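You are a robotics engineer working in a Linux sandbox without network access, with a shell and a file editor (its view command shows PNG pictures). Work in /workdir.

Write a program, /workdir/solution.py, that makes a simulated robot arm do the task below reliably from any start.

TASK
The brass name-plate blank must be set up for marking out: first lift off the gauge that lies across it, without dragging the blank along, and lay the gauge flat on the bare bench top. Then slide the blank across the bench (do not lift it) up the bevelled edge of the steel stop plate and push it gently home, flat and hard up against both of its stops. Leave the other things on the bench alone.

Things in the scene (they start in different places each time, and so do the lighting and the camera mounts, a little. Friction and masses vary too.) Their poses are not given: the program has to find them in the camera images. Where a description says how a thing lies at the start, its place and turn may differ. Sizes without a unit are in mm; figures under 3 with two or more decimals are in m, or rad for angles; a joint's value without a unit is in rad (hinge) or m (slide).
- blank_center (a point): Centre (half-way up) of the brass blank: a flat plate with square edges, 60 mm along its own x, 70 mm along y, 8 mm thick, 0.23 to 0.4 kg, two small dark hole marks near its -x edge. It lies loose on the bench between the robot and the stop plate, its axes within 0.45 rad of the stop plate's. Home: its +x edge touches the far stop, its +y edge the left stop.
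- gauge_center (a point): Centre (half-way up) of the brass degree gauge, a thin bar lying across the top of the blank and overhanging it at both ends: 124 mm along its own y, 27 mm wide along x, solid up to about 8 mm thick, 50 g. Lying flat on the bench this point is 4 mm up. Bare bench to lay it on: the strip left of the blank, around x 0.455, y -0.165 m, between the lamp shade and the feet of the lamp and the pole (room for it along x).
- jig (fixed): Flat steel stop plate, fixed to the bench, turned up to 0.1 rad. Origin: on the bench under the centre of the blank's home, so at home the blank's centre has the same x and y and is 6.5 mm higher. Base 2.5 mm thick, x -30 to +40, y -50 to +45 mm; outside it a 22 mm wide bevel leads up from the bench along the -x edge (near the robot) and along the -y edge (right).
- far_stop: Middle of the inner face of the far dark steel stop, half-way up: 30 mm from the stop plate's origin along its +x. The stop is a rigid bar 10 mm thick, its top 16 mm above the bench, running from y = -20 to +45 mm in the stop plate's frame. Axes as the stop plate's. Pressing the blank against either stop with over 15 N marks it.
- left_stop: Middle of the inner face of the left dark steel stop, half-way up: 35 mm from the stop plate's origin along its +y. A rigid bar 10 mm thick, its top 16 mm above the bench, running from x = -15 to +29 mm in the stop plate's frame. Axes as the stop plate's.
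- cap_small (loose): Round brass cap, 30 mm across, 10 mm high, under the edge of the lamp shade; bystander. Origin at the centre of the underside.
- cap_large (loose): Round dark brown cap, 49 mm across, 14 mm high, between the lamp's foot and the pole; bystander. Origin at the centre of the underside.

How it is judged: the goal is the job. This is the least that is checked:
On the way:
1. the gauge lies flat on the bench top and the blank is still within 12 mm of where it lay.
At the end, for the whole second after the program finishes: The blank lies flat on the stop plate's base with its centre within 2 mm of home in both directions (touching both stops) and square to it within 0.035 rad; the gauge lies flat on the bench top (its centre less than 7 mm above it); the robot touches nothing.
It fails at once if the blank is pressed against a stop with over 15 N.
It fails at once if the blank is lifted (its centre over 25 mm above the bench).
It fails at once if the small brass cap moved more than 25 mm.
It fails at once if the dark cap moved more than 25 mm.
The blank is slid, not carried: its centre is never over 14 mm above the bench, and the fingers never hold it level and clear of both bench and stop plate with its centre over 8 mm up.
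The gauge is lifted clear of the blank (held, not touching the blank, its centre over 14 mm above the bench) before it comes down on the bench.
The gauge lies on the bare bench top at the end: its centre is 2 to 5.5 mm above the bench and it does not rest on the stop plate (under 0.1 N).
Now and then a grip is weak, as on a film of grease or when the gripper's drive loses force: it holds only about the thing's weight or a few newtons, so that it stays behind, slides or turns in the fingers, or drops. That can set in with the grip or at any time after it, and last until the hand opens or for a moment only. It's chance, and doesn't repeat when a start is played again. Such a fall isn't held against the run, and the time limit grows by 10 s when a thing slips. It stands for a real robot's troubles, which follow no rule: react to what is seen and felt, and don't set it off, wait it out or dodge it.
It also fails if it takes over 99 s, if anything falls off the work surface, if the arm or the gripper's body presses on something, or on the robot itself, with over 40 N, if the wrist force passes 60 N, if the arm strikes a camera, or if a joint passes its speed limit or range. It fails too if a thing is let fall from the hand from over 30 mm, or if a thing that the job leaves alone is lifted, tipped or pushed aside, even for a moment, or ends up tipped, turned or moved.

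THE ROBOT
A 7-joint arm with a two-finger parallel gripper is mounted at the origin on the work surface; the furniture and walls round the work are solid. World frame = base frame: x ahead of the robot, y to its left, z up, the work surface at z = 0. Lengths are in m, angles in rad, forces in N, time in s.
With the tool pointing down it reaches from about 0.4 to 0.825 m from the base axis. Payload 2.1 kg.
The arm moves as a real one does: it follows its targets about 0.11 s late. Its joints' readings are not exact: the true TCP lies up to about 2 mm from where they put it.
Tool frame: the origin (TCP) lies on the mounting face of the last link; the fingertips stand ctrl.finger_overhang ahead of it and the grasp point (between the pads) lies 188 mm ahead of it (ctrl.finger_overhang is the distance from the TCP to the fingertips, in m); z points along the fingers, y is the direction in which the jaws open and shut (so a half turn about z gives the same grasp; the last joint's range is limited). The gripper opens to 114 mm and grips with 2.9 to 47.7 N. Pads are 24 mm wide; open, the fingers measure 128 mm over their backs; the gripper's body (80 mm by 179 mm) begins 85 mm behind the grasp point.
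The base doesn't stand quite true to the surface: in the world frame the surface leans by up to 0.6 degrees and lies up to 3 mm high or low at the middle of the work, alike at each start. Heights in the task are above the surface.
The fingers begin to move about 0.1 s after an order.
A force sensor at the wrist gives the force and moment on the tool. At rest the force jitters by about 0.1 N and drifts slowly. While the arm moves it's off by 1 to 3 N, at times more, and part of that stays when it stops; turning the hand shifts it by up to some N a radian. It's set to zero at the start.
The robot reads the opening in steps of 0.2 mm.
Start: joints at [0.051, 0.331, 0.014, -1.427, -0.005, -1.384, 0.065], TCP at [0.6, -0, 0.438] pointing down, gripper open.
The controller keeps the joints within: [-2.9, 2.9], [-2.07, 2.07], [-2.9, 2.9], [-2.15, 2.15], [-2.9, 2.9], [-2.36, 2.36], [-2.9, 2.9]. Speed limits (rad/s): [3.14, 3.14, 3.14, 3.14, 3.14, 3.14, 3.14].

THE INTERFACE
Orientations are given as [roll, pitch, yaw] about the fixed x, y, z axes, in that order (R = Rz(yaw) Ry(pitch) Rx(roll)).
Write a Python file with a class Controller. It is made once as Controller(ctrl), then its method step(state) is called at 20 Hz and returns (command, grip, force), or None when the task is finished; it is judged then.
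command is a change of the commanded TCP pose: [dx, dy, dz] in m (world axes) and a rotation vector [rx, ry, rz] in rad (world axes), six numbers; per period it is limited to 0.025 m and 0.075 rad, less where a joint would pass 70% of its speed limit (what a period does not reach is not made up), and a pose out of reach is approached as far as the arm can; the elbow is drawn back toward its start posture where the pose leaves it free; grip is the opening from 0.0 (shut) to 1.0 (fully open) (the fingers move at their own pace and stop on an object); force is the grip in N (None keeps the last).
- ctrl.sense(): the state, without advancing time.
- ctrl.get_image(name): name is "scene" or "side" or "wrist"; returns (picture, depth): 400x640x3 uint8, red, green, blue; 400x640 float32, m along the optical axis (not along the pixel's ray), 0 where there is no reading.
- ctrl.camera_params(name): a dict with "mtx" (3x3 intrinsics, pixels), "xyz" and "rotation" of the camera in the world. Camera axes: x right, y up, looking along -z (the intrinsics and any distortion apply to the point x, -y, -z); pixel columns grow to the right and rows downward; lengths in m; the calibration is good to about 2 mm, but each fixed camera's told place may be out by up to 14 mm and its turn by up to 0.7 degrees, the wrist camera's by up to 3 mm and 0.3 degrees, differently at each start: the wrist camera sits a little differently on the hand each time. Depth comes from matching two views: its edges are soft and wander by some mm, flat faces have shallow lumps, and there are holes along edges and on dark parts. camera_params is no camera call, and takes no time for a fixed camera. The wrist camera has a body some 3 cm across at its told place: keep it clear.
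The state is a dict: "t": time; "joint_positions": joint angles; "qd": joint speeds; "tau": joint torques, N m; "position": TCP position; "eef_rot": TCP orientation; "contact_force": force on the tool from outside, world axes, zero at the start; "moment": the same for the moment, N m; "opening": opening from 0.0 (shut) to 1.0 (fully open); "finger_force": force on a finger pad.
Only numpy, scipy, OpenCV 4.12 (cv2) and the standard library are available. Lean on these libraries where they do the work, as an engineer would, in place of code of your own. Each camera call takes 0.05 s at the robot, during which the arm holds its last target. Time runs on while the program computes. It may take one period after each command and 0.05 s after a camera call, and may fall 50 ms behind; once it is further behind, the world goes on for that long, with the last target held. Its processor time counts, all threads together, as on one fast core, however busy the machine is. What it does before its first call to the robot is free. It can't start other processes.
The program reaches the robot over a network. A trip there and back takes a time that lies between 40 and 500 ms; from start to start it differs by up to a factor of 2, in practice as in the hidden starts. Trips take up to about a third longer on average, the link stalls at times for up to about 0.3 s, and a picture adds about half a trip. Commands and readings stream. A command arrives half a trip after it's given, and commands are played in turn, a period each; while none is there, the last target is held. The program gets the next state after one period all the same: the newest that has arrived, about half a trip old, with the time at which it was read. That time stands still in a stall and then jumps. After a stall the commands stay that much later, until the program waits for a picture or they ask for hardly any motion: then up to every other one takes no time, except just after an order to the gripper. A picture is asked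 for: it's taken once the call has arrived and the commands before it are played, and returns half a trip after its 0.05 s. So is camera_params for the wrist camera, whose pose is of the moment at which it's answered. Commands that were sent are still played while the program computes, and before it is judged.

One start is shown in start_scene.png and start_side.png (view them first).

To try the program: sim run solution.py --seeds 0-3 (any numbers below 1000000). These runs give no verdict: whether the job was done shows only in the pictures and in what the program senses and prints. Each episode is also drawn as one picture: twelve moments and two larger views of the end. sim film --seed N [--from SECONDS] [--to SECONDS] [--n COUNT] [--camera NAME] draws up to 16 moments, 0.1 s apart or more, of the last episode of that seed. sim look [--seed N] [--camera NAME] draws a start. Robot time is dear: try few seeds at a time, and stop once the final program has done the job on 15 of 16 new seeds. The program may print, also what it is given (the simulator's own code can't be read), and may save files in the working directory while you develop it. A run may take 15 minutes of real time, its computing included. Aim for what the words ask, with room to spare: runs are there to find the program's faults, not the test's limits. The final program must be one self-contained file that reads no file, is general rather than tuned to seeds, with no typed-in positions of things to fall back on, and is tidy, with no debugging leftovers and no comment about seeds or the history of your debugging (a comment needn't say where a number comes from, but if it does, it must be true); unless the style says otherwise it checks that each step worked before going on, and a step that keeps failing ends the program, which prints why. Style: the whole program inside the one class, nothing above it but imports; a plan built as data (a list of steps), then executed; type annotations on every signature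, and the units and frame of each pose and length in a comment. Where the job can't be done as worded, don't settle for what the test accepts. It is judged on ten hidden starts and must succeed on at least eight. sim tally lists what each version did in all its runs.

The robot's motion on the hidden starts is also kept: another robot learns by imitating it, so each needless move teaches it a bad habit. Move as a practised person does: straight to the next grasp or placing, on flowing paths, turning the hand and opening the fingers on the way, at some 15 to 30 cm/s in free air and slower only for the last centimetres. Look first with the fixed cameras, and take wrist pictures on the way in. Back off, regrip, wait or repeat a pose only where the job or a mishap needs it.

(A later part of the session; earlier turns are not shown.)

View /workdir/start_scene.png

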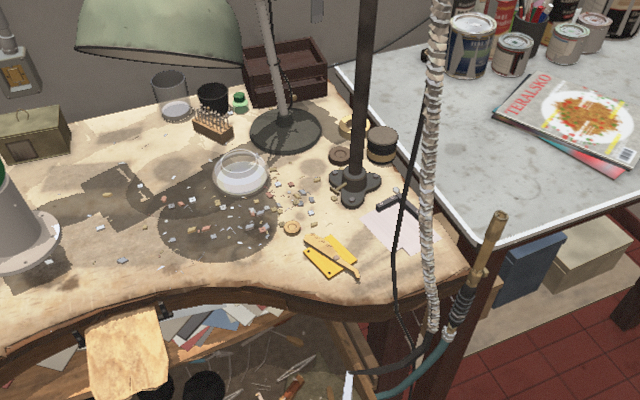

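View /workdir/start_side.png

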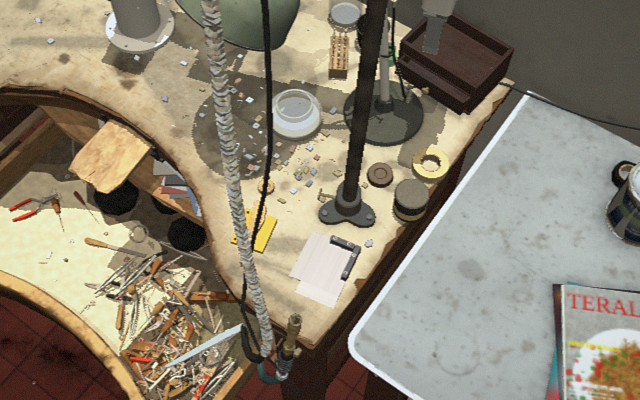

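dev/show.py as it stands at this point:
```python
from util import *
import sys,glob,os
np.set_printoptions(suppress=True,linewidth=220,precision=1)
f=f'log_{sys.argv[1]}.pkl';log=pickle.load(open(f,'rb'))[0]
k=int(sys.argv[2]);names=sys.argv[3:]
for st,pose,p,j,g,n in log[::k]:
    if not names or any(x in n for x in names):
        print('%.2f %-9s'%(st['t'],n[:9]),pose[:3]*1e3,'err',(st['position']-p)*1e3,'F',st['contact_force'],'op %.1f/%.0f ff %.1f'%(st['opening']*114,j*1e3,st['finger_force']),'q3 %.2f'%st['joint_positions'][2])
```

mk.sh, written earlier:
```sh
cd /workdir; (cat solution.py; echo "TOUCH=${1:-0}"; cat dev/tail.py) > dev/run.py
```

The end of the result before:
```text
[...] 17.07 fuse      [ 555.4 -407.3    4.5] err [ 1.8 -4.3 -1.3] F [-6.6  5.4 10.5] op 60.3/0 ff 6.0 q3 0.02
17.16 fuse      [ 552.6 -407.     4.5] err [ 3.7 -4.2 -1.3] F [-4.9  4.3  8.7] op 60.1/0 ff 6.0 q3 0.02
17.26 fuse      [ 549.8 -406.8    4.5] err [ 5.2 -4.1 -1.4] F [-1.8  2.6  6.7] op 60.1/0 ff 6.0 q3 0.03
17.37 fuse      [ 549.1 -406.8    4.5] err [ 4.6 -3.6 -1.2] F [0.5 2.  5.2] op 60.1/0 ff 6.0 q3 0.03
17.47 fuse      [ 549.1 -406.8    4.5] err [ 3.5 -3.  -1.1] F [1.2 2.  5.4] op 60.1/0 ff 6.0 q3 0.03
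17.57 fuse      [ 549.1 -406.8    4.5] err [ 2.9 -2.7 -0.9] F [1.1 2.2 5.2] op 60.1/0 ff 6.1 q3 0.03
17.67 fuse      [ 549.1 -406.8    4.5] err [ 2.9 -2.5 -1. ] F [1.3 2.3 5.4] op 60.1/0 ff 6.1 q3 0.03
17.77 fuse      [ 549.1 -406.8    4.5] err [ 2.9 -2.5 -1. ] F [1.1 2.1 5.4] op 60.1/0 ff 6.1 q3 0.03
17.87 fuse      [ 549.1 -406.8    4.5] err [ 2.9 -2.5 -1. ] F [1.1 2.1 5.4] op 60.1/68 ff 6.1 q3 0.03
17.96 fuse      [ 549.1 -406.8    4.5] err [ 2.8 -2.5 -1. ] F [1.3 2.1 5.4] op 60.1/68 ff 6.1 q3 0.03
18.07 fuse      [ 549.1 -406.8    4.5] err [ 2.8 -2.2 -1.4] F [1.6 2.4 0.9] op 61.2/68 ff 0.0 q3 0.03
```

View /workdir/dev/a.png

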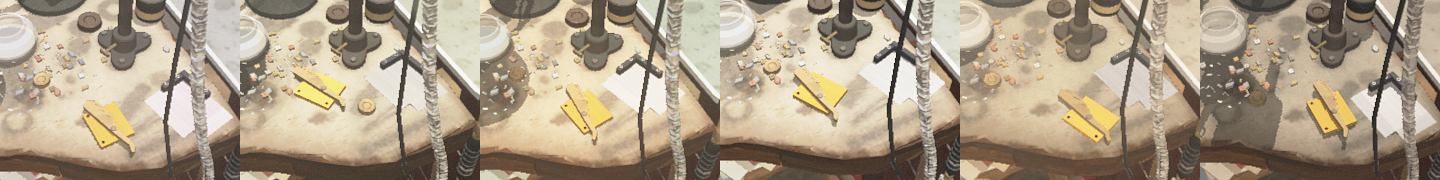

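```bash
cd /workdir; sh dev/mk.sh 0; sim run dev/run.py --seeds 7;  sh dev/mk.sh 3; sim run dev/run.py --seeds 6; sh dev/mk.sh 4; sim run dev/run.py --seeds 8; sh dev/mk.sh 5; sim run dev/run.py --seeds 9; sh dev/mk.sh 6; sim run dev/run.py --seeds 2; sim film --seed 7 --from 12.5 --to 20 --n 16 --camera side
```

```text
seed 7: ran (28.64 s, 0.71 s of it while the program computed)
  peaks (forces smoothed over 0.04 s; joint_speed as a share of its limit): {'wrist_N': 8.54, 'joint_speed': 0.37}
  printed:
    21.4 s, seat blank: a stop was not felt
    22.5 s, check blank: the blank lies -0.2 mm, -2.3 mm, +0.026 rad from home
    The blank is seen +0.3 mm, +0.4 mm, -0.002 rad from home.
    Done: the gauge lies aside and the blank is home.
    log 0.4228_-0.2867 survey@0.0 come in@0.2 find things@3.3 grip gauge@3.5 lay gauge aside@5.6 look again@7.9 check gauge@9.8 grip blank@9.8 slide blank@12.1 seat blank@17.8 find blank@21.4 check blank@22.5 grip blank@22.5 slide blank@24.0 seat blank@24.3 find blank@26.1 check blank@27.2
seed 7 drawn, picture: /workdir/pics/film_21_7.png
1 run
seed 6: ran (23.99 s, 0.92 s of it while the program computed)
  peaks (forces smoothed over 0.04 s; joint_speed as a share of its limit): {'wrist_N': 8.73, 'joint_speed': 0.25}
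  printed:
    7.0 s, lay gauge aside: the gauge slipped out
    8.8 s, check gauge: the gauge is not flat on the bench
    The blank is seen +0.5 mm, +1.0 mm, -0.002 rad from home.
    Done: the gauge lies aside and the blank is home.
    log 0.4065_-0.3629 survey@0.0 come in@0.2 find things@3.2 grip gauge@3.5 lay gauge aside@5.5 look again@7.0 check gauge@8.8 grip gauge@8.8 lay gauge aside@10.7 look again@13.0 check gauge@14.9 grip blank@14.9 slide blank@17.2 seat blank@19.9 find blank@21.5 check blank@22.5
seed 6 drawn, picture: /workdir/pics/film_22_6.png
1 run
seed 8: ran (19.44 s, 0.7 s of it while the program computed)
  peaks (forces smoothed over 0.04 s; joint_speed as a share of its limit): {'wrist_N': 7.59, 'joint_speed': 0.25}
  printed:
    8.0 s, lay gauge aside: the gauge slipped out
    16.8 s, seat blank: a stop was not felt
    The blank is seen +0.2 mm, +0.5 mm, +0.011 rad from home.
    Done: the gauge lies aside and the blank is home.
    log 0.4258_-0.3496 survey@0.0 come in@0.3 find things@3.3 grip gauge@3.6 lay gauge aside@5.8 look again@8.0 check gauge@10.2 grip blank@10.2 slide blank@12.3 seat blank@14.7 find blank@16.8 check blank@17.9
seed 8 drawn, picture: /workdir/pics/film_23_8.png
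1 run
seed 9: ran (33.4 s, 1.16 s of it while the program computed)
  peaks (forces smoothed over 0.04 s; joint_speed as a share of its limit): {'wrist_N': 11.28, 'joint_speed': 0.39}
  printed:
    6.4 s, lay gauge aside: the gauge slipped out
    7.8 s, check gauge: the gauge is not flat on the bench
    10.2 s, lay gauge aside: the gauge slipped out
    11.7 s, check gauge: the gauge is not flat on the bench
    25.6 s, check blank: the blank lies -0.7 mm, -0.3 mm, +0.035 rad from home
    30.9 s, seat blank: a stop was not felt
    The blank is seen +0.2 mm, -0.3 mm, +0.000 rad from home.
    Done: the gauge lies aside and the blank is home.
    log 0.4196_-0.3232 survey@0.0 come in@0.2 find things@3.2 grip gauge@3.5 lay gauge aside@5.5 look again@6.4 check gauge@7.8 grip gauge@7.8 lay gauge aside@9.8 look again@10.2 check gauge@11.7 grip gauge@11.7 lay gauge aside@13.6 look again@16.1 check gauge@18.0 grip blank@18.0 slide blank@19.9 seat blank@22.7 find blank@24.6 check blank@25.6 grip blank@25.6 slide blank@27.1 seat blank@27.3 find blank@30.9 check blank@32.0
seed 9 drawn, picture: /workdir/pics/film_24_9.png
1 run
seed 2: ran (29.56 s, 0.91 s of it while the program computed)
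  peaks (forces smoothed over 0.04 s; joint_speed as a share of its limit): {'wrist_N': 39.48, 'joint_speed': 0.31}
  printed:
    13.7 s, slide blank: the blank is not square in the jaws (63 mm)
    14.5 s, find blank: the hand bumped into something
    15.9 s, check blank: the blank lies -103.4 mm, +71.8 mm, -0.090 rad from home
    18.3 s, slide blank: the blank is not square in the jaws (57 mm)
    20.8 s, check blank: the blank lies -103.5 mm, +69.0 mm, -0.062 rad from home
    The blank is seen +0.4 mm, +0.7 mm, -0.001 rad from home.
    Done: the gauge lies aside and the blank is home.
    log 0.4115_-0.2946 survey@0.0 come in@0.3 find things@3.3 grip gauge@3.6 lay gauge aside@5.9 look again@8.9 check gauge@10.9 grip blank@10.9 slide blank@13.0 find blank@13.7 find blank@14.5 check blank@15.9 grip blank@15.9 slide blank@17.9 find blank@18.3 check blank@20.8 grip blank@20.8 slide blank@22.7 seat blank@25.3 find blank@26.9 check blank@28.1
seed 2 drawn, picture: /workdir/pics/film_25_2.png
1 run
picture: /workdir/pics/part_1_7.png
```

```bash
cd /workdir/dev; echo S7; python show.py 0.4228_-0.2867 4 slide seat | head -52; echo S9;  python show.py 0.4196_-0.3232 3 seat "find bl" lay| cut -c1-120 | awk '$1<11 || $1>22'; echo S8; python show.py 0.4258_-0.3496 3 seat; echo S2; python show.py 0.4115_-0.2946 2 slide "find bl" | head -45
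```

View /workdir/pics/part_1_7.png

```text
S7
12.24 slide bla [ 429.3 -322.6    2.8] err [ 4.6  0.9 -0.1] F [-0.2 -2.2  0.8] op 59.9/0 ff 12.0 q3 -0.05
12.43 slide bla [ 422.1 -324.1    2.8] err [11.9  2.5 -0.1] F [-0.4 -2.3  1.8] op 59.9/0 ff 12.0 q3 -0.05
12.63 slide bla [ 414.8 -325.6    2.8] err [18.4  4.2 -0.3] F [ 1.3 -1.3  8.1] op 59.9/0 ff 12.0 q3 -0.05
12.83 slide bla [ 407.5 -327.3    2.8] err [16.8  4.4 -2.7] F [ 0.  -1.7  0.4] op 60.1/0 ff 12.1 q3 -0.07
13.04 slide bla [ 400.1 -329.6    2.8] err [15.6  4.6 -2. ] F [-0.4 -2.6 -1.3] op 60.1/0 ff 12.0 q3 -0.09
13.24 slide bla [ 396.5 -336.4    2.8] err [12.1  9.4 -0.9] F [-0.4 -2.  -1.2] op 59.9/0 ff 12.0 q3 -0.11
13.44 slide bla [ 395.7 -354.1    2.7] err [ 5.7 25.  -0.5] F [-0.2 -2.8 -1.2] op 59.9/0 ff 12.0 q3 -0.12
13.63 slide bla [ 394.8 -371.9    2.6] err [ 1.9 39.5 -0.2] F [-0.6 -2.  -1.1] op 59.9/0 ff 12.0 q3 -0.13
13.83 slide bla [ 394.  -389.8    2.6] err [ 0.3 40.4  0.6] F [-1.  -2.5 -0.5] op 59.9/0 ff 12.0 q3 -0.13
14.04 slide bla [ 393.1 -407.6    2.5] err [ 1.4 38.9  0.4] F [-1.4 -2.7  0.4] op 59.9/0 ff 12.0 q3 -0.12
14.23 slide bla [ 392.3 -425.5    2.4] err [ 1.7 39.6 -0.1] F [-1.3 -1.9  1.1] op 59.9/0 ff 12.0 q3 -0.11
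14.43 slide bla [ 391.4 -443.3    2.4] err [ 1.8 39.6 -0.3] F [-1.1 -1.9  0.5] op 59.9/0 ff 12.0 q3 -0.10
14.63 slide bla [ 398.1 -458.3    2.3] err [-5.7 36.8 -0.3] F [-1.1 -1.7  0.1] op 59.9/0 ff 12.0 q3 -0.10
14.84 slide bla [ 415.3 -461.7    2.2] err [-23.7  21.6  -0.3] F [-0.1 -1.9  0.7] op 59.9/0 ff 12.0 q3 -0.09
15.03 slide bla [ 433.1 -462.5    2.2] err [-39.6   5.5  -0.4] F [-2.  -2.3  0.6] op 59.9/0 ff 12.0 q3 -0.08
15.22 slide bla [ 451.  -463.4    2.1] err [-43.2   0.3  -0.4] F [-0.9 -2.6  0.5] op 59.9/0 ff 12.0 q3 -0.07
15.43 slide bla [ 465.6 -464.1    2.2] err [-36.2   0.9  -0.6] F [-1.5 -1.6  0.4] op 59.9/0 ff 12.0 q3 -0.05
15.64 slide bla [ 475.5 -464.5    2.8] err [-23.    1.   -1.1] F [-1.6 -3.2  0.5] op 59.9/0 ff 12.0 q3 -0.04
15.84 slide bla [ 485.5 -465.     3.3] err [-13.7   1.4  -1.5] F [-1.1 -2.1  0.9] op 60.1/0 ff 6.0 q3 -0.03
16.03 slide bla [ 495.7 -465.5    4. ] err [-19.7   2.7  -1.9] F [-2.  -2.2  0.7] op 60.1/0 ff 6.0 q3 -0.02
16.23 slide bla [ 501.7 -457.9    4.3] err [-22.4  -6.8  -1.7] F [-1.5 -2.7 -1. ] op 60.1/0 ff 6.0 q3 -0.01
16.43 slide bla [ 504.3 -447.6    4.4] err [-14.9 -19.1  -1. ] F [-1.3 -2.9 -0.2] op 60.1/0 ff 6.0 q3 -0.01
16.63 slide bla [ 506.6 -437.1    4.5] err [ -7.3 -24.3  -0.8] F [-0.7 -2.8  0.2] op 59.9/0 ff 6.0 q3 -0.00
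16.84 slide bla [ 509.2 -426.7    4.5] err [ -5.2 -24.1  -2. ] F [-1.7 -2.9  0. ] op 60.1/0 ff 6.0 q3 -0.00
17.04 slide bla [ 513.3 -416.9    4.6] err [ -8.2 -22.4  -1.3] F [-1.3 -3.  -0. ] op 60.1/0 ff 6.0 q3 -0.00
17.24 slide bla [ 521.  -409.7    4.7] err [-14.3 -18.9  -0.8] F [-0.7 -3.   0.3] op 60.1/0 ff 6.0 q3 0.00
17.43 slide bla [ 530.4 -404.7    4.6] err [-19.5 -14.4  -0.4] F [-1.5 -3.4  0.2] op 60.1/0 ff 6.0 q3 0.00
17.63 slide bla [ 540.5 -401.1    4.6] err [-23.2  -8.8   0.1] F [-1.  -3.2 -0.4] op 60.1/0 ff 6.0 q3 0.00
17.83 seat blan [ 545.9 -399.6    4.6] err [-18.3  -5.3   0.9] F [-1.  -2.8 -0.3] op 60.1/0 ff 6.0 q3 0.01
18.03 seat blan [ 546.  -398.8    4.6] err [-8.  -2.8  0.1] F [-1.  -2.9  0.9] op 60.1/0 ff 6.0 q3 0.01
18.24 seat blan [ 547.3 -397.3    4.6] err [-1.1 -1.6 -0.4] F [-1.3 -2.8  0.7] op 60.1/0 ff 6.0 q3 0.02
18.43 seat blan [ 548.9 -395.8    4.6] err [-2.2 -2.7 -0.5] F [-1.2 -2.4  0.6] op 60.1/0 ff 6.0 q3 0.02
18.64 seat blan [ 550.6 -394.2    4.6] err [-3.7 -4.2 -0.5] F [-1.5 -2.4  0.3] op 60.1/0 ff 6.0 q3 0.02
18.84 seat blan [ 552.3 -393.1    4.6] err [-4.2 -4.  -0.6] F [-0.7 -2.8  0.7] op 60.1/0 ff 6.0 q3 0.02
19.03 seat blan [ 553.9 -391.6    4.6] err [-4.5 -3.5 -0.6] F [-2.2 -3.2 -0.5] op 60.1/0 ff 6.0 q3 0.02
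19.23 seat blan [ 555.2 -390.1    4.6] err [-5.  -4.2 -0.6] F [-3.  -3.1 -0.3] op 60.1/0 ff 6.2 q3 0.02
19.43 seat blan [ 555.2 -389.7    4.6] err [-4.8 -4.7 -0.6] F [-4.1 -2.8 -0.3] op 60.1/0 ff 6.0 q3 0.02
19.63 seat blan [ 555.2 -389.7    4.6] err [-4.4 -4.4 -0.6] F [-6.7 -4.3 -0.2] op 60.1/0 ff 6.8 q3 0.02
19.83 seat blan [ 555.2 -389.3    4.6] err [-4.3 -4.7 -0.6] F [-7.3 -4.4 -0. ] op 60.1/0 ff 7.0 q3 0.02
20.03 seat blan [ 555.2 -389.3    4.6] err [-4.2 -4.6 -0.6] F [-7.3 -4.6 -0.1] op 60.1/0 ff 7.0 q3 0.02
20.23 seat blan [ 555.2 -389.3    4.6] err [-4.2 -4.5 -0.6] F [-7.6 -4.5 -0.1] op 60.1/0 ff 7.1 q3 0.02
20.43 seat blan [ 555.2 -389.3    4.6] err [-4.1 -4.5 -0.6] F [-7.6 -4.9 -0.2] op 60.1/0 ff 7.1 q3 0.02
20.63 seat blan [ 555.2 -389.3    4.6] err [-4.1 -4.4 -0.6] F [-7.9 -4.9  0.1] op 60.1/0 ff 7.1 q3 0.02
20.83 seat blan [ 555.2 -389.3    4.6] err [-4.  -4.4 -0.6] F [-7.9 -4.8  0.2] op 60.1/0 ff 7.2 q3 0.02
21.03 seat blan [ 551.9 -393.4    4.6] err [-0.7 -0.2 -0.6] F [-8.1 -4.9  0.1] op 60.1/0 ff 7.2 q3 0.02
21.23 seat blan [ 546.9 -399.7    4.6] err [ 4.   5.4 -0.8] F [-6.4 -3.2  0.6] op 60.1/76 ff 6.3 q3 0.03
24.14 slide bla [ 547.3 -399.4    4.6] err [ 1.9 -0.3  0.1] F [-0.7 -2.5  0.2] op 60.1/0 ff 6.0 q3 0.04
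24.34 seat blan [ 546.4 -399.3    4.6] err [ 2.6  0.  -0. ] F [-0.9 -3.1  6.7] op 60.1/0 ff 6.0 q3 0.03
24.54 seat blan [ 547.7 -398.1    4.6] err [ 0.8 -1.1 -0.1] F [-0.4 -2.8  8.2] op 60.1/0 ff 6.0 q3 0.03
24.73 seat blan [ 549.3 -396.6    4.6] err [-0.8 -2.5 -0.1] F [-1.  -3.3  8.1] op 60.1/0 ff 6.0 q3 0.03
24.93 seat blan [ 551.  -395.1    4.6] err [-2.4 -3.9 -0.1] F [-0.7 -3.1  8.1] op 60.1/0 ff 6.0 q3 0.03
25.13 seat blan [ 552.7 -394.     4.6] err [-3.5 -4.3 -0. ] F [-1.6 -3.2  6.5] op 60.1/0 ff 6.0 q3 0.03
S9
5.57 lay gauge [ 417.7 -306.7   16. ] err [ 0.2 -0.2 -3.9] F [-2.6 -1.8  4.1] op 23.6/0 ff 19.9 q3 -0.11
5.71 lay gauge [ 417.7 -306.7   28.5] err [  0.2  -0.1 -16.2] F [-2.3 -2.8 -1.3] op 25.4/0 ff 0.0 q3 -0.10
5.87 lay gauge [ 414.9 -301.    40.7] err [ -0.5  -4.5 -20.6] F [-2.7 -1.  -1. ] op 29.9/0 ff 0.0 q3 -0.10
6.02 lay gauge [ 410.3 -290.2   48.2] err [  1.  -13.5 -14.1] F [-1.7 -1.3 -0.7] op 29.9/0 ff 0.0 q3 -0.09
6.17 lay gauge [ 405.8 -277.2   53.9] err [  2.7 -19.6  -7.8] F [-1.8 -2.  -0.8] op 29.9/0 ff 0.0 q3 -0.07
6.32 lay gauge [ 402.3 -260.4   60. ] err [  2.2 -25.   -7.5] F [-2.2 -1.2 -0.3] op 16.5/0 ff 0.0 q3 -0.05
9.86 lay gauge [ 418.9 -307.4   19.9] err [ 0.  -1.2 -6.8] F [-1.9 -3.9  3.2] op 23.0/0 ff 3.9 q3 -0.03
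10.01 lay gauge [ 418.4 -306.5   33.4] err [  0.2  -0.7 -19.8] F [-2.7 -1.4 -0.5] op 23.0/0 ff 1.4 q3 -0.03
22.74 seat blan [ 553.  -410.1    5.5] err [-5.4 -3.  -0.2] F [-2.7 -3.2 -1.4] op 59.9/0 ff 6.0 q3 0.00
22.89 seat blan [ 553.4 -409.7    5.5] err [-1.4 -2.7  0.1] F [-2.9 -3.8 -1.7] op 59.9/0 ff 6.0 q3 0.01
23.04 seat blan [ 554.5 -408.4    5.5] err [-2.4 -4.   0.2] F [-3.3 -4.5 -1.6] op 59.9/0 ff 6.0 q3 0.01
23.19 seat blan [ 555.7 -407.5    5.5] err [-3.7 -4.9  0.2] F [-2.8 -5.  -1.9] op 59.9/0 ff 6.0 q3 0.01
23.34 seat blan [ 556.8 -407.1    5.5] err [-4.4 -5.1  0.4] F [-3.8 -7.5 -1.8] op 59.9/0 ff 6.0 q3 0.01
23.49 seat blan [ 557.6 -407.     5.5] err [-4.3 -5.   0.6] F [-3.9 -7.5 -1.3] op 59.9/0 ff 6.0 q3 0.01
23.64 seat blan [ 558.8 -406.9    5.5] err [-4.6 -4.9  0.7] F [-3.8 -8.  -1.5] op 59.9/0 ff 6.0 q3 0.01
23.79 seat blan [ 559.6 -406.9    5.5] err [-4.3 -4.8  0.7] F [-3.9 -7.9 -1.7] op 59.9/0 ff 6.0 q3 0.01
23.94 seat blan [ 560.8 -406.8    5.5] err [-4.5 -4.8  0.7] F [-4.  -8.3 -1.6] op 59.9/0 ff 6.0 q3 0.01
24.09 seat blan [ 561.6 -406.8    5.5] err [-4.3 -4.7  0.7] F [-4.3 -8.4 -1.5] op 59.9/0 ff 6.0 q3 0.02
24.24 seat blan [ 557.1 -408.7    5.5] err [ 0.8 -2.8  0.6] F [-5.1 -8.1 -1.5] op 59.9/0 ff 6.0 q3 0.02
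24.38 seat blan [ 554.  -410.     5.5] err [ 3.6 -1.9  0.4] F [-4.  -7.2 -1.2] op 59.9/76 ff 6.0 q3 0.02
24.54 seat blan [ 554.  -410.     5.5] err [ 3.4  3.8 -2.6] F [-4.9 -1.8 -0. ] op 67.0/76 ff 0.8 q3 0.03
24.69 find blan [ 554.  -410.    11.5] err [ 5.7  6.2 -8.3] F [-3.3 -2.2 -0. ] op 75.7/76 ff 0.0 q3 0.03
24.84 find blan [ 554.  -410.    29.7] err [  2.9   3.6 -23.3] F [-2.4 -1.4 -1.1] op 75.9/76 ff 0.0 q3 0.03
24.99 find blan [ 554.  -410.    58.3] err [ -1.    1.8 -39.6] F [-2.6 -1.6 -0.8] op 75.9/114 ff 0.0 q3 0.03
25.14 find blan [ 554.  -410.    79.8] err [ -1.1   0.3 -34.8] F [-3.3 -0.3  0.1] op 78.3/114 ff 0.0 q3 0.03
25.28 find blan [ 554.  -410.    89.3] err [ -0.8  -1.  -19. ] F [-3.2 -1.6  0.3] op 95.0/114 ff 0.0 q3 0.03
25.44 find blan [ 554. -410.   90.] err [-1.  -1.3 -4.1] F [-2.8 -1.9  1.3] op 112.3/114 ff 0.0 q3 0.02
27.32 seat blan [ 553.8 -409.1    5.5] err [2.2 1.6 0. ] F [-2.9 -1.6  1.8] op 60.1/0 ff 6.0 q3 0.04
27.47 seat blan [ 554.2 -408.7    5.5] err [ 0.2 -0.1 -0. ] F [-1.4 -0.9  2.7] op 60.1/0 ff 6.0 q3 0.04
27.62 seat blan [ 555.3 -407.4    5.5] err [-1.1 -1.5  0. ] F [-1.7 -0.5  3.2] op 60.1/0 ff 6.0 q3 0.04
27.77 seat blan [ 556.4 -406.2    5.5] err [-2.1 -2.6 -0. ] F [-2.1 -1.3  2.5] op 60.1/0 ff 6.0 q3 0.04
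27.92 seat blan [ 557.5 -404.9    5.5] err [-3.1 -3.7 -0. ] F [-2.5 -1.4  3.8] op 60.1/0 ff 6.0 q3 0.03
28.07 seat blan [ 558.3 -403.7    5.5] err [-3.5 -4.6 -0. ] F [-3.6 -2.2  4.1] op 60.1/0 ff 6.0 q3 0.03
28.22 seat blan [ 558.2 -402.5    5.5] err [-2.5 -4.7  0. ] F [-3.9 -2.5  4.8] op 60.1/0 ff 6.0 q3 0.03
28.37 seat blan [ 558.1 -401.3    5.5] err [-1.5 -4.8 -0.1] F [-3.7 -3.1  5.6] op 60.1/0 ff 6.0 q3 0.03
28.52 seat blan [ 558.1 -400.9    5.5] err [-1.5 -4.9 -0.1] F [-3.5 -2.7  8.6] op 60.1/0 ff 6.0 q3 0.03
28.67 seat blan [ 558.1 -400.9    5.5] err [-1.5 -4.8 -0.2] F [-3.4 -2.6  9.4] op 60.1/0 ff 6.0 q3 0.03
28.82 seat blan [ 558.1 -400.9    5.5] err [-1.5 -4.8 -0.2] F [-3.6 -2.8  9.9] op 60.1/0 ff 6.0 q3 0.03
28.96 seat blan [ 558.1 -400.9    5.5] err [-1.5 -4.7 -0.2] F [-3.4 -2.6 10.1] op 60.1/0 ff 6.0 q3 0.03
29.12 seat blan [ 558.1 -400.9    5.5] err [-1.5 -4.7 -0.2] F [-3.6 -2.9 10. ] op 60.1/0 ff 6.0 q3 0.03
29.27 seat blan [ 558.1 -400.9    5.5] err [-1.5 -4.7 -0.2] F [-3.2 -2.7 10.2] op 60.1/0 ff 6.0 q3 0.03
29.42 seat blan [ 558.1 -400.9    5.5] err [-1.6 -4.7 -0.2] F [-3.5 -2.8 10.3] op 60.1/0 ff 6.0 q3 0.03
29.56 seat blan [ 558.1 -400.9    5.5] err [-1.5 -4.7 -0.2] F [-3.4 -2.8 10. ] op 60.1/0 ff 6.0 q3 0.03
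29.72 seat blan [ 558.1 -400.9    5.5] err [-1.5 -4.7 -0.2] F [-3.4 -3.1  9.7] op 60.1/0 ff 6.0 q3 0.03
29.87 seat blan [ 558.1 -400.9    5.5] err [-1.6 -4.7 -0.2] F [-3.6 -2.9  9.8] op 60.1/0 ff 6.0 q3 0.03
30.02 seat blan [ 558.1 -400.9    5.5] err [-1.6 -4.7 -0.2] F [-3.4 -2.8  9.8] op 60.1/0 ff 6.0 q3 0.03
30.17 seat blan [ 558.1 -400.9    5.5] err [-1.6 -4.7 -0.2] F [-3.4 -2.8  9.8] op 60.1/0 ff 6.0 q3 0.03
30.32 seat blan [ 558.1 -400.9    5.5] err [-1.5 -4.6 -0.2] F [-3.4 -2.9  9.8] op 60.1/0 ff 6.0 q3 0.03
30.47 seat blan [ 557.4 -402.5    5.5] err [-0.9 -3.  -0.2] F [-3.5 -2.7  9.9] op 60.1/0 ff 6.0 q3 0.03
30.62 seat blan [ 555.4 -407.4    5.5] err [ 1.1  1.9 -0.2] F [-3.4 -2.8 10. ] op 60.1/76 ff 6.0 q3 0.03
30.77 seat blan [ 554.8 -409.1    5.5] err [ 1.6  2.9 -0.2] F [-3.  -2.4 11. ] op 60.1/76 ff 6.0 q3 0.04
30.92 find blan [ 554.8 -409.1    6.2] err [ 0.7  3.2 -3.3] F [-2.6 -2.   0.2] op 72.7/76 ff 0.0 q3 0.04
31.07 find blan [ 554.8 -409.1   16.2] err [  0.4   2.1 -13.2] F [-2.8 -1.4 -0.3] op 75.9/76 ff 0.0 q3 0.04
31.22 find blan [ 554.8 -409.1   38.3] err [ -0.5   1.5 -32.5] F [-2.9 -1.1 -0.8] op 75.9/76 ff 0.0 q3 0.04
31.37 find blan [ 554.8 -409.1   66.8] err [ -0.5   0.  -41.7] F [-2.7 -1.3 -0.3] op 75.9/114 ff 0.0 q3 0.04
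31.52 find blan [ 554.8 -409.1   84.2] err [  0.2  -0.3 -30.2] F [-3.  -2.1  0.3] op 83.3/114 ff 0.0 q3 0.04
31.67 find blan [ 554.8 -409.1   90. ] err [  0.4  -0.1 -12.9] F [-2.1 -0.2  0. ] op 102.8/114 ff 0.0 q3 0.04
S8
14.78 seat blan [ 541.7 -399.5    4. ] err [-5.8 -2.1 -0.2] F [-1.4  6.2 -0.7] op 60.1/0 ff 6.0 q3 0.02
14.93 seat blan [ 542.4 -398.7    4. ] err [-0.8 -0.6 -0.2] F [-1.5  5.4  0.2] op 60.1/0 ff 6.0 q3 0.02
15.07 seat blan [ 543.6 -397.4    4. ] err [-1.3 -1.6 -0.2] F [-1.3  5.8  0.5] op 60.1/0 ff 6.0 q3 0.03
15.22 seat blan [ 544.7 -396.2    4. ] err [-2.3 -2.7 -0.2] F [-2.   5.2  0.7] op 60.1/0 ff 6.0 q3 0.03
15.38 seat blan [ 545.8 -394.9    4. ] err [-2.8 -3.5 -0.3] F [-2.1  5.   0.4] op 60.1/0 ff 6.0 q3 0.03
15.53 seat blan [ 546.9 -393.6    4. ] err [-2.8 -3.8 -0.3] F [-2.1  4.6  0.3] op 60.1/0 ff 6.0 q3 0.03
15.68 seat blan [ 548.1 -392.4    4. ] err [-2.7 -4.  -0.2] F [-2.2  4.   0.2] op 60.1/0 ff 6.0 q3 0.03
15.83 seat blan [ 549.2 -391.1    4. ] err [-3.9 -5.1 -0.2] F [-2.2  3.7 -0.1] op 60.1/0 ff 6.0 q3 0.02
15.97 seat blan [ 550.3 -390.2    4. ] err [-4.3 -3.9 -0.2] F [-2.6  3.  -0.5] op 60.1/0 ff 6.0 q3 0.03
16.13 seat blan [ 550.3 -389.     4. ] err [-3.7 -3.9 -0.4] F [-5.7  2.8  1.5] op 60.1/0 ff 6.4 q3 0.03
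16.27 seat blan [ 550.2 -387.8    4. ] err [-3.4 -4.9 -0.5] F [-6.7  2.   1.2] op 60.1/0 ff 6.7 q3 0.03
16.43 seat blan [ 545.7 -394.8    4. ] err [ 1.2  2.3 -0.5] F [-7.6  1.7  0.9] op 60.1/0 ff 6.8 q3 0.03
16.58 seat blan [ 542.7 -399.5    3.9] err [ 4.   6.8 -0.5] F [-6.9  2.8  1.5] op 60.1/76 ff 6.9 q3 0.03
16.73 seat blan [ 542.7 -399.5    3.9] err [ 3.5  5.1 -0.9] F [-3.1  6.2  2. ] op 61.6/76 ff 1.1 q3 0.03
S2
13.03 slide bla [ 401.6 -332.8    1.6] err [0.2 2.4 0. ] F [-2.1 -0.3  2.2] op 59.9/0 ff 12.0 q3 -0.11
13.12 slide bla [ 401.8 -339.8    1.6] err [0.1 9.4 0. ] F [-2.1 -0.1  3.4] op 59.9/0 ff 12.0 q3 -0.11
13.22 slide bla [ 402.1 -347.5    1.6] err [-0.1 17.1  0. ] F [-2.3 -0.2  5.2] op 59.9/0 ff 12.0 q3 -0.11
13.32 slide bla [ 402.6 -355.3    1.6] err [-0.3 22.5 -0. ] F [-0.8  2.1  6.9] op 59.9/0 ff 12.0 q3 -0.10
13.43 slide bla [ 403.2 -363.1    1.6] err [-1.  23.8 -0. ] F [-2.2  1.4  7.9] op 59.9/0 ff 12.0 q3 -0.09
13.53 slide bla [ 404.  -371.     1.6] err [-1.6 23.9  0. ] F [-1.8  2.   7.9] op 59.9/0 ff 12.0 q3 -0.09
13.62 slide bla [ 405.  -379.     1.6] err [-2.1 24.   0. ] F [-2.1  0.8  8.4] op 59.9/0 ff 12.0 q3 -0.08
13.72 find blan [ 405.6 -383.     1.6] err [-2.6 20.  -1.4] F [-0.6  1.7  0.9] op 63.3/71 ff 0.6 q3 -0.07
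13.82 find blan [ 405.6 -383.     1.6] err [-1.8 15.5 -1.3] F [-5.9 10.4 14.8] op 63.8/71 ff 7.5 q3 -0.07
13.93 find blan [ 405.6 -383.     1.6] err [-0.8 12.3 -1.3] F [-8.6 17.9 22.9] op 64.0/71 ff 11.4 q3 -0.06
14.03 find blan [ 405.6 -383.     1.6] err [-0.5 11.5 -1.2] F [-9.8 17.9 22.6] op 64.0/71 ff 11.4 q3 -0.06
14.12 find blan [ 405.6 -383.     1.6] err [-0.4 11.5 -1.2] F [-9.9 17.6 22.9] op 64.0/71 ff 11.6 q3 -0.05
14.22 find blan [ 405.6 -383.     4.4] err [-1.8 11.2 -3.9] F [-14.5  19.4  29.2] op 69.4/71 ff 14.6 q3 -0.05
14.32 find blan [ 405.6 -383.    12.9] err [ -2.3  11.  -12.3] F [-14.6  20.8  30.7] op 70.9/71 ff 15.4 q3 -0.05
14.43 find blan [ 405.6 -382.7   27. ] err [ -2.4  10.8 -26.3] F [-13.2  19.1  25.1] op 71.1/71 ff 12.6 q3 -0.05
14.53 find blan [ 405.6 -382.7   29.8] err [  0.8   2.3 -25.6] F [-2.5 -1.   0.2] op 71.4/71 ff 0.0 q3 -0.05
14.62 find blan [ 405.6 -382.7   38.4] err [ -0.9   0.9 -24.5] F [-2.1  0.  -0. ] op 71.4/114 ff 0.0 q3 -0.06
14.72 find blan [ 405.6 -382.3   52.7] err [ -0.    0.1 -28.6] F [-1.9 -0.4  0.6] op 71.4/114 ff 0.0 q3 -0.06
14.82 find blan [ 405.8 -379.6   72.5] err [  0.1  -2.6 -41.4] F [-2.1 -0.7 -0.5] op 71.4/114 ff 0.0 q3 -0.06
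14.93 find blan [ 406.2 -373.1   95.6] err [ -0.6  -9.2 -53.3] F [-3.1 -0.3 -0.4] op 78.7/114 ff 0.0 q3 -0.06
15.03 find blan [ 406.9 -363.5  117.6] err [ -2.  -18.7 -58.4] F [-2.6 -1.5 -0.2] op 91.5/114 ff 0.0 q3 -0.06
15.12 find blan [ 407.7 -351.3  138. ] err [ -3.9 -28.2 -57.5] F [-1.9 -0.2  1. ] op 105.0/114 ff 0.0 q3 -0.06
15.22 find blan [ 408.5 -338.   155.6] err [ -4.8 -34.5 -52.3] F [-1.3 -0.5  0.3] op 112.8/114 ff 0.0 q3 -0.05
15.32 find blan [ 409.2 -327.1  168. ] err [ -4.9 -34.9 -43.1] F [-2.5 -0.1  1.2] op 113.9/114 ff 0.0 q3 -0.05
15.43 find blan [ 409.7 -319.4  175.8] err [ -4.4 -29.9 -31.3] F [-1.5 -0.4  0.5] op 114.1/114 ff 0.0 q3 -0.04
15.53 find blan [ 410.  -315.6  179.5] err [ -3.2 -20.9 -19.4] F [-2.4 -2.  -0.2] op 114.1/114 ff 0.0 q3 -0.03
15.62 find blan [ 410. -315.  180.] err [-1.5 -9.8 -9.3] F [-1.5 -0.8  0.8] op 114.1/114 ff 0.0 q3 -0.03
17.85 slide bla [ 403.  -356.2    1.6] err [0.  0.6 0.1] F [-1.8 -0.8  0.5] op 59.9/0 ff 12.0 q3 -0.05
17.95 slide bla [ 403.1 -361.6    1.6] err [-0.   5.9  0.1] F [-2.2 -0.9  0.8] op 60.1/0 ff 9.1 q3 -0.05
18.05 slide bla [ 403.5 -369.8    1.6] err [-0.4 14.1 -0. ] F [-1.7 -0.6  1.1] op 60.1/0 ff 7.1 q3 -0.05
18.15 slide bla [ 404.3 -378.1    1.6] err [-0.9 22.  -1.4] F [-1.7 -0.5  0.3] op 60.1/0 ff 7.0 q3 -0.05
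18.25 slide bla [ 405.5 -386.4    1.6] err [-2.4 24.5 -1.4] F [-1.7  0.8  2.5] op 60.1/0 ff 7.2 q3 -0.05
18.34 find blan [ 406.3 -390.6    1.6] err [-3.1 20.2 -1.4] F [-0.6 -0.5  0. ] op 56.8/65 ff 0.2 q3 -0.04
18.44 find blan [ 406.3 -390.6    1.6] err [-2.2 10.3 -1.2] F [-1.7  0.   0.6] op 29.7/65 ff 0.0 q3 -0.04
18.55 find blan [ 406.3 -390.6    1.6] err [-1.5  0.4 -0.9] F [-1.4 -0.2 -1. ] op 4.8/65 ff 0.0 q3 -0.04
18.65 find blan [ 406.3 -390.6    1.6] err [-1.4 -1.2 -0.8] F [-1.6 -0.4  0.1] op 11.5/65 ff 0.0 q3 -0.03
18.75 find blan [ 406.3 -390.6    1.6] err [-0.8 -0.8 -0.7] F [-1.7 -0.6 -0.1] op 24.3/65 ff 0.0 q3 -0.03
18.85 find blan [ 406.3 -390.6    1.6] err [-0.6 -0.6 -0.7] F [-1.7 -0.5 -0. ] op 37.7/65 ff 0.0 q3 -0.03
18.95 find blan [ 406.3 -390.6    1.6] err [-0.6 -0.6 -0.7] F [-1.7 -0.2 -0.1] op 51.2/65 ff 0.0 q3 -0.03
18.97 find blan [ 406.3 -390.6    1.6] err [-0.6 -0.6 -0.7] F [-1.7 -0.2 -0. ] op 53.6/65 ff 0.0 q3 -0.03
19.15 find blan [ 406.3 -390.6    2.4] err [-0.5 -0.5 -1.4] F [-1.9 -0.5  0.1] op 64.6/65 ff 0.0 q3 -0.03
19.25 find blan [ 406.3 -390.6    8. ] err [-0.3 -0.3 -7.1] F [-1.9 -0.4  0.1] op 64.8/65 ff 0.0 q3 -0.03
19.35 find blan [ 406.3 -390.6   19.5] err [ -0.1  -0.2 -18.6] F [-1.8 -0.6  0. ] op 64.8/65 ff 0.0 q3 -0.03
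19.45 find blan [ 406.4 -389.5   36.7] err [ -0.2  -1.1 -35.6] F [-1.6 -0.4 -0.4] op 64.8/65 ff 0.0 q3 -0.03
19.55 find blan [ 406.6 -385.7   59.2] err [ -0.5  -4.7 -53.4] F [-1.7 -0.5 -0.9] op 64.8/114 ff 0.0 q3 -0.03
```

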